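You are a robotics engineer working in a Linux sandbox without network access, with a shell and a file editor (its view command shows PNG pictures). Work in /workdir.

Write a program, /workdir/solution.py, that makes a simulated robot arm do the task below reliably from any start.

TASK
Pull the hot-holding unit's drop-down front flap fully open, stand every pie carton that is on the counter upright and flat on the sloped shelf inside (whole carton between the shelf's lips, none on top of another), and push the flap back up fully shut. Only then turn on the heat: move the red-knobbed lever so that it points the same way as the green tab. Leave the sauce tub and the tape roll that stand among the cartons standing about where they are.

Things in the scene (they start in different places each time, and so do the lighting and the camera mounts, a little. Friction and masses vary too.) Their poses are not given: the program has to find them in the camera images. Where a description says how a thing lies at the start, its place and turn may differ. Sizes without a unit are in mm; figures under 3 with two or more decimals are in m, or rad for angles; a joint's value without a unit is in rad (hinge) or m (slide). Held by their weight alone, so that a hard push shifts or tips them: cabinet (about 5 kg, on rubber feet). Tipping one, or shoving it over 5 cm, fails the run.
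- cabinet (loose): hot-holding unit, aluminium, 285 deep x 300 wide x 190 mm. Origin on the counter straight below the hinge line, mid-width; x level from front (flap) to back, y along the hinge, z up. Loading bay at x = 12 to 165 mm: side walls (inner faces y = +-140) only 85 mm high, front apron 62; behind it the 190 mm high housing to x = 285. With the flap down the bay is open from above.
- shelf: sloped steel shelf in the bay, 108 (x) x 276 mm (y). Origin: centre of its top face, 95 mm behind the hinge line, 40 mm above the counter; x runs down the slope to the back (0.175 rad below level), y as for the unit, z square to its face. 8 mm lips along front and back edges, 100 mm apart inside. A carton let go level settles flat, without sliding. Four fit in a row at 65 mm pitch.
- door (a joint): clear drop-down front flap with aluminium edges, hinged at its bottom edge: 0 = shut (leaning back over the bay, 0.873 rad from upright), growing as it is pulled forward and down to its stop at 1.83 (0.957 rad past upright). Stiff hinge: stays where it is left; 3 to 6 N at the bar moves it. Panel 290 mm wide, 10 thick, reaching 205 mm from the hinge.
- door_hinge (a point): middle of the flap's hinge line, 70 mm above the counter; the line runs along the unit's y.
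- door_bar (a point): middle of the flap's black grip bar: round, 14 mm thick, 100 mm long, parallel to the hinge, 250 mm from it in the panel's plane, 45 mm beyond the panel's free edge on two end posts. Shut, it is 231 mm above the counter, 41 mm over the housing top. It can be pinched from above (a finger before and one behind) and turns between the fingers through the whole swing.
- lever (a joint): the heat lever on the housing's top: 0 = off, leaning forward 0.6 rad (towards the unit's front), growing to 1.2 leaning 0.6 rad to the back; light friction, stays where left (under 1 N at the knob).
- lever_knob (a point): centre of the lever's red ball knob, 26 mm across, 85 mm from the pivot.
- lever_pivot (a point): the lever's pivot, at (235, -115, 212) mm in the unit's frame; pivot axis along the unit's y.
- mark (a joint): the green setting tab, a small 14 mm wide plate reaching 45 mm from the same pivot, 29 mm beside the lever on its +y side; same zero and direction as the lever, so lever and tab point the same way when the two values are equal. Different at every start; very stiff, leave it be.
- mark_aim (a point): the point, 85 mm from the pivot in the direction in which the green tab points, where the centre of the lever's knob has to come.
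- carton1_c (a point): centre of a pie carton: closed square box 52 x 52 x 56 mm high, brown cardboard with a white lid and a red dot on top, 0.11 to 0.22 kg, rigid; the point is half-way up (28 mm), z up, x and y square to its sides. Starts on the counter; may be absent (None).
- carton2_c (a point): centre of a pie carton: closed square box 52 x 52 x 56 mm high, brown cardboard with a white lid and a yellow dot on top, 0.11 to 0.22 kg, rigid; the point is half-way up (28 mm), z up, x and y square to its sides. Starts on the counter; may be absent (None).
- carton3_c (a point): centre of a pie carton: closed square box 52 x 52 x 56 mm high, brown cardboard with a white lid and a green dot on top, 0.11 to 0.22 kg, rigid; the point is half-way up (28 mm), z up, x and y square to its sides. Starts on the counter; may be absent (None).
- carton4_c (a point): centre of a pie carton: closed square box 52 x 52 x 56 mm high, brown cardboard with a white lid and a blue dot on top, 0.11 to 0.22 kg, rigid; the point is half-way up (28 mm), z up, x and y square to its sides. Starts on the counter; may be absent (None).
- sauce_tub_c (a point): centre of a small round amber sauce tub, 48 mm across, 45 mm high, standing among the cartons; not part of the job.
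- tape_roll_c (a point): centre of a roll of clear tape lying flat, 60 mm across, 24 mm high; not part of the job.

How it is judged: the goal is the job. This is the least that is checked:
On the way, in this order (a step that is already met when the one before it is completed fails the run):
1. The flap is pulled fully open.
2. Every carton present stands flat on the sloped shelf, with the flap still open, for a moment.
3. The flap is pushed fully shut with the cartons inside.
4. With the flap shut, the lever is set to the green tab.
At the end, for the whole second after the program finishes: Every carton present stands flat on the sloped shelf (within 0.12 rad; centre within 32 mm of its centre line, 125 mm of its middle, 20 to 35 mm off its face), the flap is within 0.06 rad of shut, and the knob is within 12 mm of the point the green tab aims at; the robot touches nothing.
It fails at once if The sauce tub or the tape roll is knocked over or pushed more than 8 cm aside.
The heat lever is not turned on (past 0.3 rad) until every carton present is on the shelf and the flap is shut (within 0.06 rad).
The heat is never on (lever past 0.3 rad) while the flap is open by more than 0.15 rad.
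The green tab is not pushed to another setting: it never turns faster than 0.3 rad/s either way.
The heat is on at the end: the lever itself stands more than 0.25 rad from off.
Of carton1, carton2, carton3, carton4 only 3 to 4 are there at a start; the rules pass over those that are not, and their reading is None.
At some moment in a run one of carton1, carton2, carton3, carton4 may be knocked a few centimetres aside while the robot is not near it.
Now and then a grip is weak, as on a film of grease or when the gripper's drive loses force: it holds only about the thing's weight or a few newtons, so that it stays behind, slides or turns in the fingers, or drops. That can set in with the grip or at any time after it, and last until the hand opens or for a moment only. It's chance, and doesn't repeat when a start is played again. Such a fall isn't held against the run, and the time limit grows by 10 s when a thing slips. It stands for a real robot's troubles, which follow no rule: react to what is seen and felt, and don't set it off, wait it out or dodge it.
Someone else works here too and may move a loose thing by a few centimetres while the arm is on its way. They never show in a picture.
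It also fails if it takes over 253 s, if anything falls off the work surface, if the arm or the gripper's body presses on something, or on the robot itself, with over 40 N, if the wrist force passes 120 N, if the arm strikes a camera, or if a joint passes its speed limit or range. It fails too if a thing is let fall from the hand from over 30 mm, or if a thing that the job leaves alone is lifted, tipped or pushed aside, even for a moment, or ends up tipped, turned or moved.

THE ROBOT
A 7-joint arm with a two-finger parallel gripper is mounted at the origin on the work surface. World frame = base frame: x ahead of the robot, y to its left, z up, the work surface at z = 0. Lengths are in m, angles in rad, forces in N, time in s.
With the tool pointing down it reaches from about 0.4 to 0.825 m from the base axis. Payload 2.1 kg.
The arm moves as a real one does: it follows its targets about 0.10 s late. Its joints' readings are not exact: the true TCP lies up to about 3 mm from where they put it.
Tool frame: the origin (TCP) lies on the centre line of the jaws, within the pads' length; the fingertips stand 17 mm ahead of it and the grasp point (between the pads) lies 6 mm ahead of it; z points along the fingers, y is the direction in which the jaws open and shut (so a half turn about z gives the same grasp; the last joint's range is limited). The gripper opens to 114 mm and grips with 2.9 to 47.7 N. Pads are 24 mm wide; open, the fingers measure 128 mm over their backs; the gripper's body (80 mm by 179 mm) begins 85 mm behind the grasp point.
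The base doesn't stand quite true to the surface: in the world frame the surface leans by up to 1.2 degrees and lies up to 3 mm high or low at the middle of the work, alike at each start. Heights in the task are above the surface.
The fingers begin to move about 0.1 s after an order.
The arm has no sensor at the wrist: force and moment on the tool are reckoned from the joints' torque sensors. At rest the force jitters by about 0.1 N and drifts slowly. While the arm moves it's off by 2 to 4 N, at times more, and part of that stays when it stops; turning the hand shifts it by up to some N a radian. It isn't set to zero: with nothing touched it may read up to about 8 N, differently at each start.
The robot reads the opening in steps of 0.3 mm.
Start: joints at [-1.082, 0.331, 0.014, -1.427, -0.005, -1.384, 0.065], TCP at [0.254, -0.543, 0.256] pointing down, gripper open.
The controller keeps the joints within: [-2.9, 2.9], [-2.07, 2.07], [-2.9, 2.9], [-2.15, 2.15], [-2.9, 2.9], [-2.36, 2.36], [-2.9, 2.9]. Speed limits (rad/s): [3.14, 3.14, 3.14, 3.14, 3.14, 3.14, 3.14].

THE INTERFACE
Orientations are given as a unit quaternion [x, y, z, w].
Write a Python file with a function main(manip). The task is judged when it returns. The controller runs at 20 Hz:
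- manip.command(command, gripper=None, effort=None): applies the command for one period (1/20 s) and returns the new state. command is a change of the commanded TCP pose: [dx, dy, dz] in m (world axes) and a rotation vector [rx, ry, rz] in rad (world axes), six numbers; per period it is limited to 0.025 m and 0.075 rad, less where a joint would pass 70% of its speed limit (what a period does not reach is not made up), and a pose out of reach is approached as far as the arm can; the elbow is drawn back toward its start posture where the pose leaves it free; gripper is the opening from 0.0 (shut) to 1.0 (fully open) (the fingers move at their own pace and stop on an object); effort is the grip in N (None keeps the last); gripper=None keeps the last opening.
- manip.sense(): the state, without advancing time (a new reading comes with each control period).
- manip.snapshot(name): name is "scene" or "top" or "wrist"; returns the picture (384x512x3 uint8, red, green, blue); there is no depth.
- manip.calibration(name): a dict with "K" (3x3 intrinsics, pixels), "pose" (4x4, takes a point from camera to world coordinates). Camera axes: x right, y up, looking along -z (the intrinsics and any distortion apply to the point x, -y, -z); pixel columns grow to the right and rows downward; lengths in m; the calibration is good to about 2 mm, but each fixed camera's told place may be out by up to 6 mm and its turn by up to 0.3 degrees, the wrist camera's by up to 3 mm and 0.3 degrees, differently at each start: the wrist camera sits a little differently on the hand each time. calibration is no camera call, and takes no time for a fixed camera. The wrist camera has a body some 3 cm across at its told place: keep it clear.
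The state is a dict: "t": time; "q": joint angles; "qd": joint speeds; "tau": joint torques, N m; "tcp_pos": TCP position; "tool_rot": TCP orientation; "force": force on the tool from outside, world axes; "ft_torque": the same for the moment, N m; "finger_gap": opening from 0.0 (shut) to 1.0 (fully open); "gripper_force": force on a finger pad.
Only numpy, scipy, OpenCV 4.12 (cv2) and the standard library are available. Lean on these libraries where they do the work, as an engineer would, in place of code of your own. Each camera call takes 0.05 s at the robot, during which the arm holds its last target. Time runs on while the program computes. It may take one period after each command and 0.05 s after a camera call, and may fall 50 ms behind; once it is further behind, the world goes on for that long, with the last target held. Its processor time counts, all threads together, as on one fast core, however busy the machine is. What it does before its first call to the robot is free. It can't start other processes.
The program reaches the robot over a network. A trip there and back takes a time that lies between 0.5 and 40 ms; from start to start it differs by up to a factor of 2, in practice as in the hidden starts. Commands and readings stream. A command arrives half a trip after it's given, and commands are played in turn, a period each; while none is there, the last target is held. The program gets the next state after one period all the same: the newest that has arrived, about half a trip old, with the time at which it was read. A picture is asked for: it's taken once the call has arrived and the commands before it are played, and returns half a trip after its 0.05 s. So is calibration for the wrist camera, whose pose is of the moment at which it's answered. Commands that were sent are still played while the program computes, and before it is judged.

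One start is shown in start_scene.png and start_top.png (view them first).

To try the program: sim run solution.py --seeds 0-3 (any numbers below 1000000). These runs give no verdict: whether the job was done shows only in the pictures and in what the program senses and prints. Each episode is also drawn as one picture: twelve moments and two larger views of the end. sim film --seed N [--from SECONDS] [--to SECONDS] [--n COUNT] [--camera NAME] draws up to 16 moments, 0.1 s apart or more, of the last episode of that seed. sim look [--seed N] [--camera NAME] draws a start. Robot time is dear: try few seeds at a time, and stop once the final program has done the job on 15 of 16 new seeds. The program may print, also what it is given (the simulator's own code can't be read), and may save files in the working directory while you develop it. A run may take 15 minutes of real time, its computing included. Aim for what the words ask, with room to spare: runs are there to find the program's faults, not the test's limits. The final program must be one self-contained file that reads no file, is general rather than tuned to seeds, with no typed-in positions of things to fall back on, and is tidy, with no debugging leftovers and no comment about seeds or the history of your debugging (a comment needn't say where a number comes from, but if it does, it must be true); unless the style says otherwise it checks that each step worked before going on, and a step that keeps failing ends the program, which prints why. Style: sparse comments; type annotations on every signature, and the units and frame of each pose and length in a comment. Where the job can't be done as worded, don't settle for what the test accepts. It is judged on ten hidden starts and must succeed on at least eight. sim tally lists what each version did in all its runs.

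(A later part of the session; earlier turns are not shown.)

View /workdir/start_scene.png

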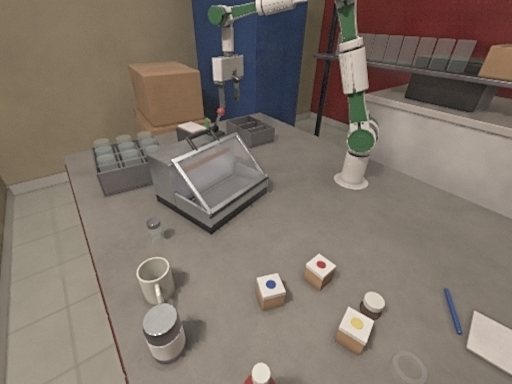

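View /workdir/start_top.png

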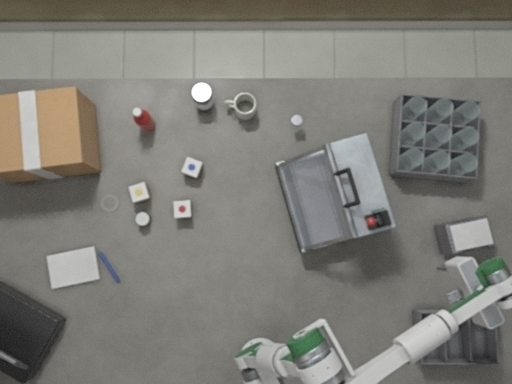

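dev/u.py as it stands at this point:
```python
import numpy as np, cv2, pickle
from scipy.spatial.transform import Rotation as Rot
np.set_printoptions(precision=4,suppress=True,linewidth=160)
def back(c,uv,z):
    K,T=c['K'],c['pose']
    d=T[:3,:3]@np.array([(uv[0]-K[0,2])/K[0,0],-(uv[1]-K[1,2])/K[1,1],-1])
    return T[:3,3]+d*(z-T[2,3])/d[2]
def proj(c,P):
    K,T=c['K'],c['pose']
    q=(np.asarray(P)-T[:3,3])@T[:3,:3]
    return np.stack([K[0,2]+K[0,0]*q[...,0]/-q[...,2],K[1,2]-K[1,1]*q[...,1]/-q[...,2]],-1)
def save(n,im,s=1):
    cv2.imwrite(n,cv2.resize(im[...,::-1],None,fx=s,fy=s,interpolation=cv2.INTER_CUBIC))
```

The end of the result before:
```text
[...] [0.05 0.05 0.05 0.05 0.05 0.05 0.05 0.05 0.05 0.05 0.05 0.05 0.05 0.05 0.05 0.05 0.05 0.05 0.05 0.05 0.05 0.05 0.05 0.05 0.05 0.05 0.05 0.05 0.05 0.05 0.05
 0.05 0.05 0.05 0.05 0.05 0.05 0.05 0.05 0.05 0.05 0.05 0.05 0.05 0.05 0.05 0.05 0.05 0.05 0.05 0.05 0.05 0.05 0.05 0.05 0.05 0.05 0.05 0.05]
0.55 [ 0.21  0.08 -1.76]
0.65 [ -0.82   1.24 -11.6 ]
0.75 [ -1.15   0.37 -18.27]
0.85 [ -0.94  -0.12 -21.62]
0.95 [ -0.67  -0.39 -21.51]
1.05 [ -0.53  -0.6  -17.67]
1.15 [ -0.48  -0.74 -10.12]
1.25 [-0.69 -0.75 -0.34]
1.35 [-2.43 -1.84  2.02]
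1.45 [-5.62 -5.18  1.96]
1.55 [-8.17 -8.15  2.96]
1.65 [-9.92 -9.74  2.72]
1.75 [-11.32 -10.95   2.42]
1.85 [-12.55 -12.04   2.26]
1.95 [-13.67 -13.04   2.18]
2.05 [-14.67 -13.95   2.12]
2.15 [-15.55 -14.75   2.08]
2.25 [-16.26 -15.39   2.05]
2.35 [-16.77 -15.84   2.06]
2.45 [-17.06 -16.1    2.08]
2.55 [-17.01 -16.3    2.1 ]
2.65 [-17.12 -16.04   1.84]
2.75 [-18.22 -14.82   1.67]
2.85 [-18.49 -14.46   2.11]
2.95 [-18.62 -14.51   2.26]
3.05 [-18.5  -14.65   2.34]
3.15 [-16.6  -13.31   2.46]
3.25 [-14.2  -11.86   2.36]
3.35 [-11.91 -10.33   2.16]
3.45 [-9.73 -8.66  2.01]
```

```bash
cd /workdir/dev; python3 -c "
from u import *
L,log=pickle.load(open('p2.pkl','rb'))
W=[l for l in L if l[0]=='wrist']
save('a.png',W[7][1][:,60:460],3.5)
save('b.png',W[5][1][20:300,100:],3.5)
save('c.png',W[16][1][160:,140:420],5)
"
```

View /workdir/dev/a.png

View /workdir/dev/b.png

View /workdir/dev/c.png

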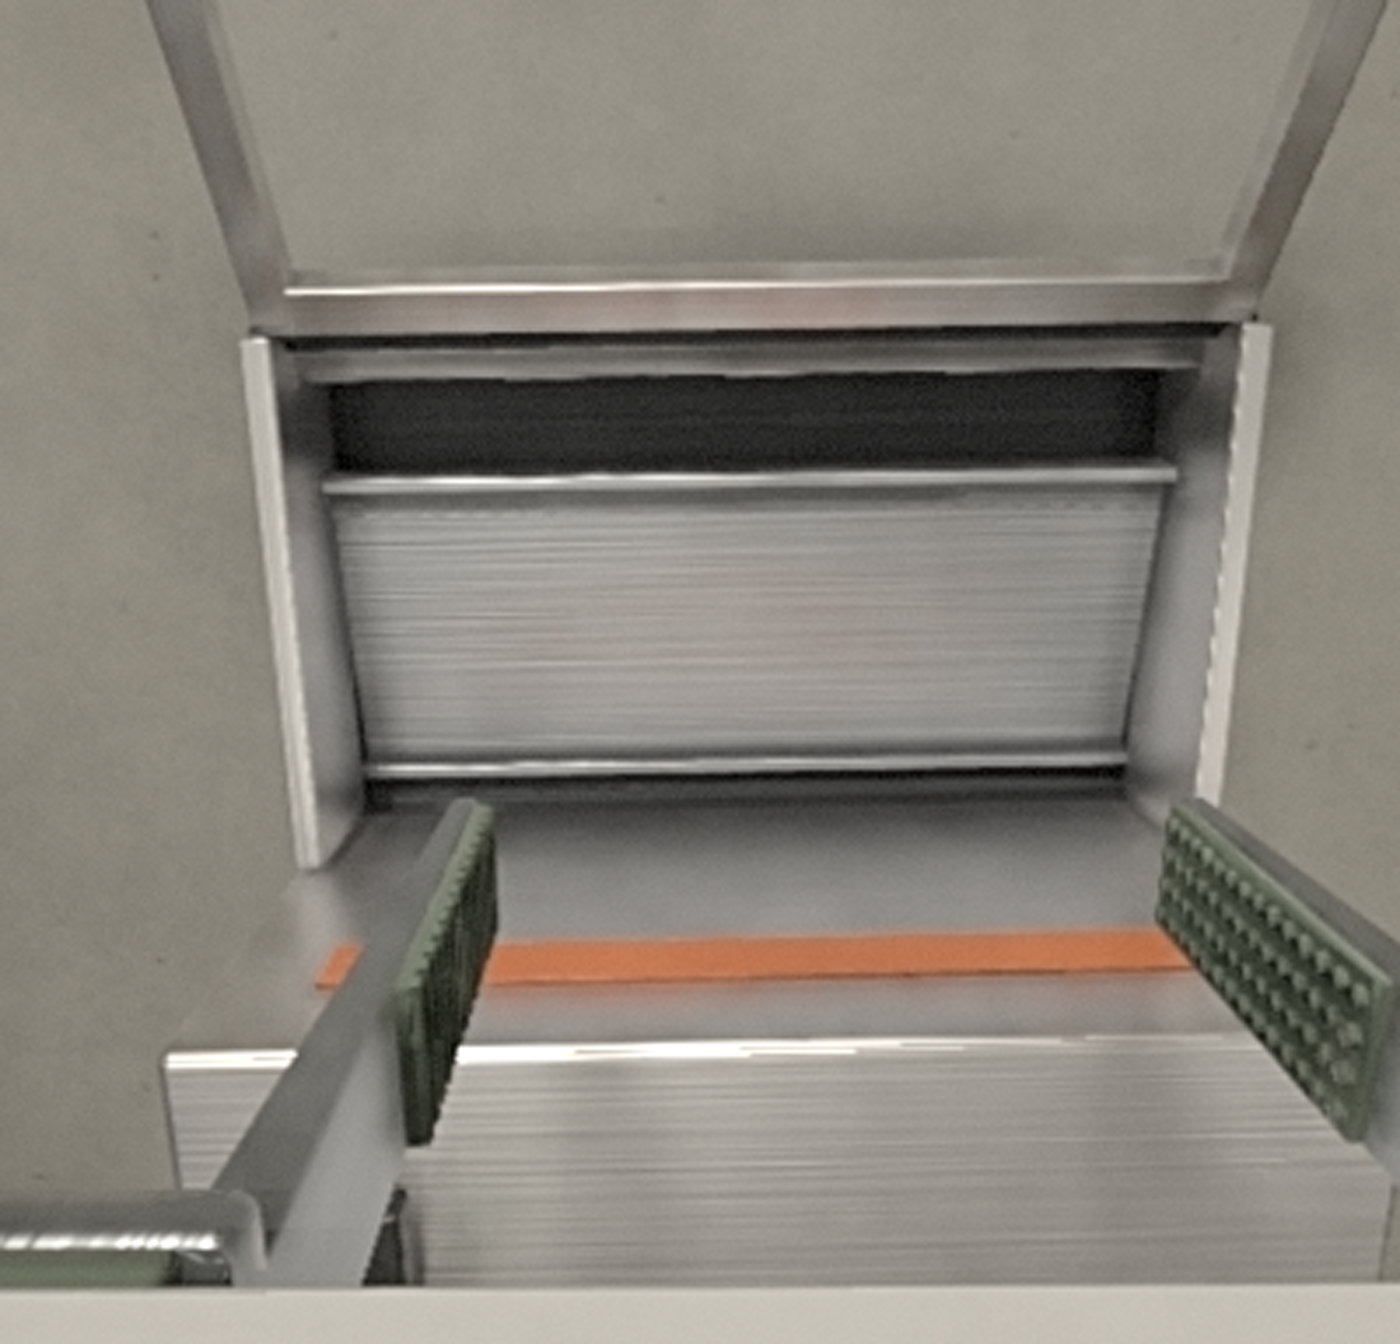

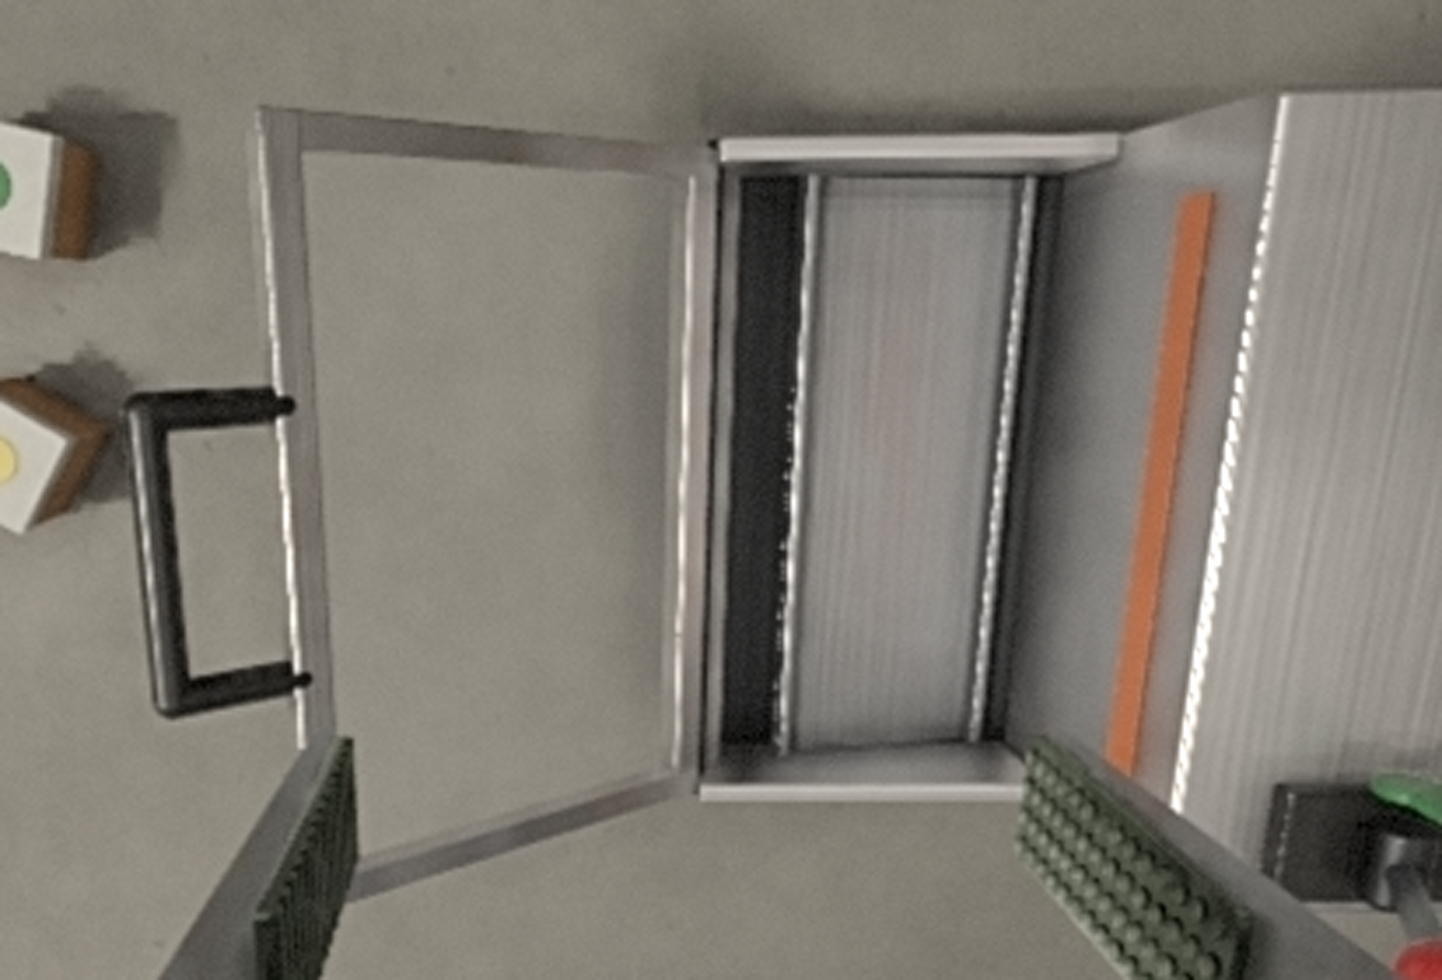

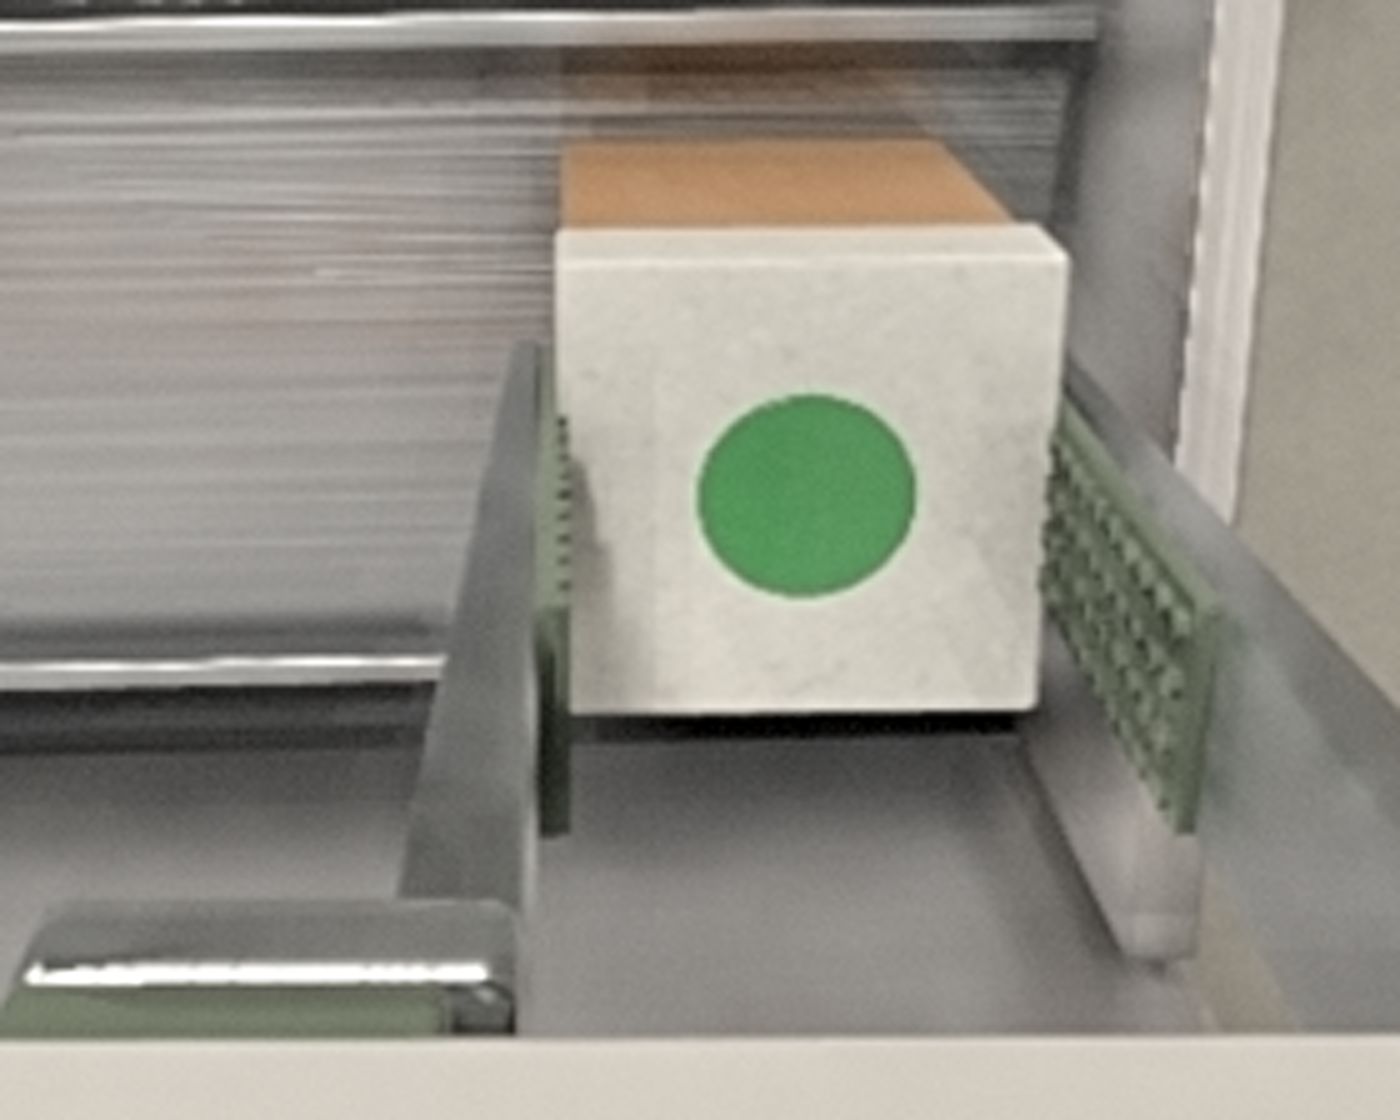

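```bash
cd /workdir/dev; cat > ba2.py <<'E'
from u import *
from scipy.optimize import least_squares
L,_=pickle.load(open('p1.pkl','rb'));W1=[l for l in L if l[0]=='wrist'][1:9]
L,_=pickle.load(open('p2.pkl','rb'));W2=[l for l in L if l[0]=='wrist']
V=[(w,0) for w in W1+[W2[0]]]+[(W2[i],1) for i in (4,5,6,7,13,14,15,19)]
def TT(v):
    T=np.eye(4);T[:3,:3]=Rot.from_rotvec(v[3:6]).as_matrix();T[:3,3]=v[:3];return T
def ap(T,P): return P@T[:3,:3].T+T[:3,3]
def flap(a,r,y,t=0):
    b=.873-a; return np.array([r*np.sin(b)-t*np.cos(b),y,.07+r*np.cos(b)+t*np.sin(b)])
D0=dict(k1=0,f=0,d0=.083,d1=1.83,lev=.12,hy=.15,hx=.285,hf=.165,fy=.145,py=.05,pr=.006,wo=.15,wi=.14,oz0=.14,oz1=.16,oy=.125,ox=.164,lipx=.043,lipz=.057,bx0=.2,bx1=.27,by0=-.137,by1=-.093,bz=.2,fr=.205)
SG=dict(k1=.05,f=.01,d0=.05,d1=.05,lev=.1,oz0=.02,oz1=.02,oy=.02,ox=.001,bx0=.01,bx1=.01,by0=.01,by1=.01,bz=.005,lipz=.001)
names=list(D0);d0=np.array([D0[n] for n in names]);sg=np.array([SG.get(n,.003) for n in names])
def segs(D,op):
    S=[];a=D['d1'] if op else D['d0']
    H=[(D['hf'],-D['hy'],.19),(D['hx'],-D['hy'],.19),(D['hx'],D['hy'],.19),(D['hf'],D['hy'],.19)]
    S+=[(H[i],H[(i+1)%4],0,0) for i in range(4)]
    for y in(-1,1): S.append((flap(a,.01,y*D['fy'],-.005 if op else .005),flap(a,.205,y*D['fy'],-.005 if op else .005),0,0))
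    for s in(-1,1):
        S.append((flap(a,.25,-.04),flap(a,.25,.04),s*.007,0))
        for y in(-1,1): S.append((flap(a,.215,y*D['py']),flap(a,.24,y*D['py']),s*D['pr'],0))
    B=[(D['bx0'],D['by0'],D['bz']),(D['bx1'],D['by0'],D['bz']),(D['bx1'],D['by1'],D['bz']),(D['bx0'],D['by1'],D['bz'])]
    S+=[(B[i],B[(i+1)%4],0,0) for i in range(4)]
    if op:
        for s in(-1,1):
            for k in('wo','wi'): S.append(((.015,s*D[k],.085),(.16,s*D[k],.085),0,0))
        O=[(D['ox'],-D['oy'],D['oz0']),(D['ox'],D['oy'],D['oz0']),(D['ox'],D['oy'],D['oz1']),(D['ox'],-D['oy'],D['oz1'])]
        S+=[(O[i],O[(i+1)%4],0,1) for i in range(4)]
        S.append(((D['lipx'],-.13,D['lipz']),(D['lipx'],.13,D['lipz']),0,0))
    return S
def pts(x,c,op):
    D=dict(zip(names,x[12:]))
    T=TT(x[:6]); cp=c['pose']@TT(x[6:12]);S=segs(D,op)
    a=ap(T,np.array([s[0] for s in S],float))[:,None];b=ap(T,np.array([s[1] for s in S],float))[:,None];r=np.array([s[2] for s in S])[:,None,None]
    u=np.linspace(.08,.92,12)[None,:,None];P=a+u*(b-a)
    n=np.cross(b-a,P-cp[:3,3]);n/=np.linalg.norm(n,axis=2,keepdims=True)
    out=[(P+r*n).reshape(-1,3)];out2=[(P+r*n+(b-a)*.01).reshape(-1,3)];ch=list(np.repeat([s[3] for s in S],12))
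    kn=ap(T,np.array([.235-.085*np.sin(.6-D['lev']),-.115,.212+.085*np.cos(.6-D['lev'])]));d=kn-cp[:3,3];d/=np.linalg.norm(d);e=np.cross(d,[1,0,0]);e/=np.linalg.norm(e);f=np.cross(d,e)
    th=np.linspace(0,2*np.pi,24,endpoint=False)[:,None]
    out.append(kn+.013*(np.cos(th)*e+np.sin(th)*f));out2.append(kn+.013*(np.cos(th+.01)*e+np.sin(th+.01)*f));ch+=[1]*24
    def pr(P):
        uv=proj({'K':c['K'],'pose':cp},P);n=(uv-c['K'][:2,2])/c['K'][0,0]
        return c['K'][:2,2]+c['K'][0,0]*n*(1+D['f']+D['k1']*(n**2).sum(1,keepdims=True))
    return pr(np.vstack(out)),pr(np.vstack(out2)),np.array(ch)
def hand(s):
    m=np.zeros((384,512),'u1');m[335:]=1;g=s['finger_gap']*.057
    c={'K':V[0][0][2]['K'],'pose':np.array([[0,.9629,.2697,.0804],[1,0,0,-.0242],[0,.2697,-.9629,-.1604],[0,0,0,1]])}
    for sg in(-1,1):
        P=[(x,sg*y,z) for x in(-.016,.016) for y in(g-.004,g+.014) for z in(.02,-.08)]
        cv2.fillConvexPoly(m,cv2.convexHull(proj(c,P).astype('i4')),1)
    if s['gripper_force']>5: m[180:310,245:360]=1
    return m
x=np.r_[.5223,-.079,.0055,0,.011,-1.351,0,.0038,-.003,-.002,.002,-.007,d0]
for R in (6,5,4,4,3,3,3,2,2):
    obs=[]
    for (n,im,c,s),op in V:
        g=cv2.GaussianBlur(im.astype('f4'),(0,0),.7);g=np.dstack([g.mean(2),g[...,0]-g[...,1:].mean(2)])
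        u,u2,ch=pts(x,c,op);t=u2-u;N=np.c_[-t[:,1],t[:,0]]/np.linalg.norm(t,axis=1)[:,None]
        o=np.arange(-R,R+.01,.25);Q=u[:,None]+o[None,:,None]*N[:,None]
        f=lambda Q:cv2.remap(g,Q[...,0].astype('f4'),Q[...,1].astype('f4'),cv2.INTER_LINEAR)
        G=abs(f(Q+.75*N[:,None])-f(Q-.75*N[:,None]))[np.arange(len(u)),:,ch];i=G.argmax(1)
        ok=(G.max(1)>7)&(u>5).all(1)&(u[:,0]<505)&(u[:,1]<335)&(i>0)&(i<len(o)-1)
        ok[ok]=hand(s)[u[ok,1].astype(int),u[ok,0].astype(int)]==0
        obs.append((c,op,ok,Q[np.arange(len(i)),i],N))
    def res(x):
        return np.concatenate([((pts(x,c,op)[0]-q)*N).sum(1)[ok] for c,op,ok,q,N in obs]+[x[6:9]/.002,x[9:12]/.003,(x[12:]-d0)/sg])
    r=least_squares(res,x,loss='cauchy',f_scale=max(.7,R/5),x_scale=.01,max_nfev=8);x=r.x
print(x[:12],np.median(abs(r.fun)));print({n:round(float(v),4) for n,v in zip(names,x[12:])})
ims=[]
for (n,im,c,s),op in V:
    im=cv2.resize(im,None,fx=2,fy=2)
    for p in pts(x,c,op)[0]: cv2.circle(im,tuple(np.clip(np.round(p*2+.5),-1e4,1e4).astype(int)),1,(0,255,255),-1)
    ims.append(im)
save('a.png',np.vstack([np.hstack([ims[0],ims[10]]),np.hstack([ims[13],ims[15]])]))
np.save('x.npy',x)
E
time python3 ba2.py
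```

View /workdir/dev/a.png

```text
[ 0.5229 -0.0854  0.0053 -0.0162 -0.0111 -1.345  -0.0002  0.0008  0.0009  0.0035  0.0015 -0.0082] 0.2632017013332242
{'k1': -0.0002, 'f': -0.0033, 'd0': 0.0831, 'd1': 1.8304, 'lev': 0.1128, 'hy': 0.1472, 'hx': 0.2826, 'hf': 0.1665, 'fy': 0.1469, 'py': 0.0501, 'pr': 0.0065, 'wo': 0.1489, 'wi': 0.1409, 'oz0': 0.1399, 'oz1': 0.1635, 'oy': 0.1204, 'ox': 0.1638, 'lipx': 0.0425, 'lipz': 0.0569, 'bx0': 0.2009, 'bx1': 0.2701, 'by0': -0.1379, 'by1': -0.0924, 'bz': 0.2009, 'fr': 0.205}

real	0m29.014s
user	0m39.194s
sys	0m0.374s
```

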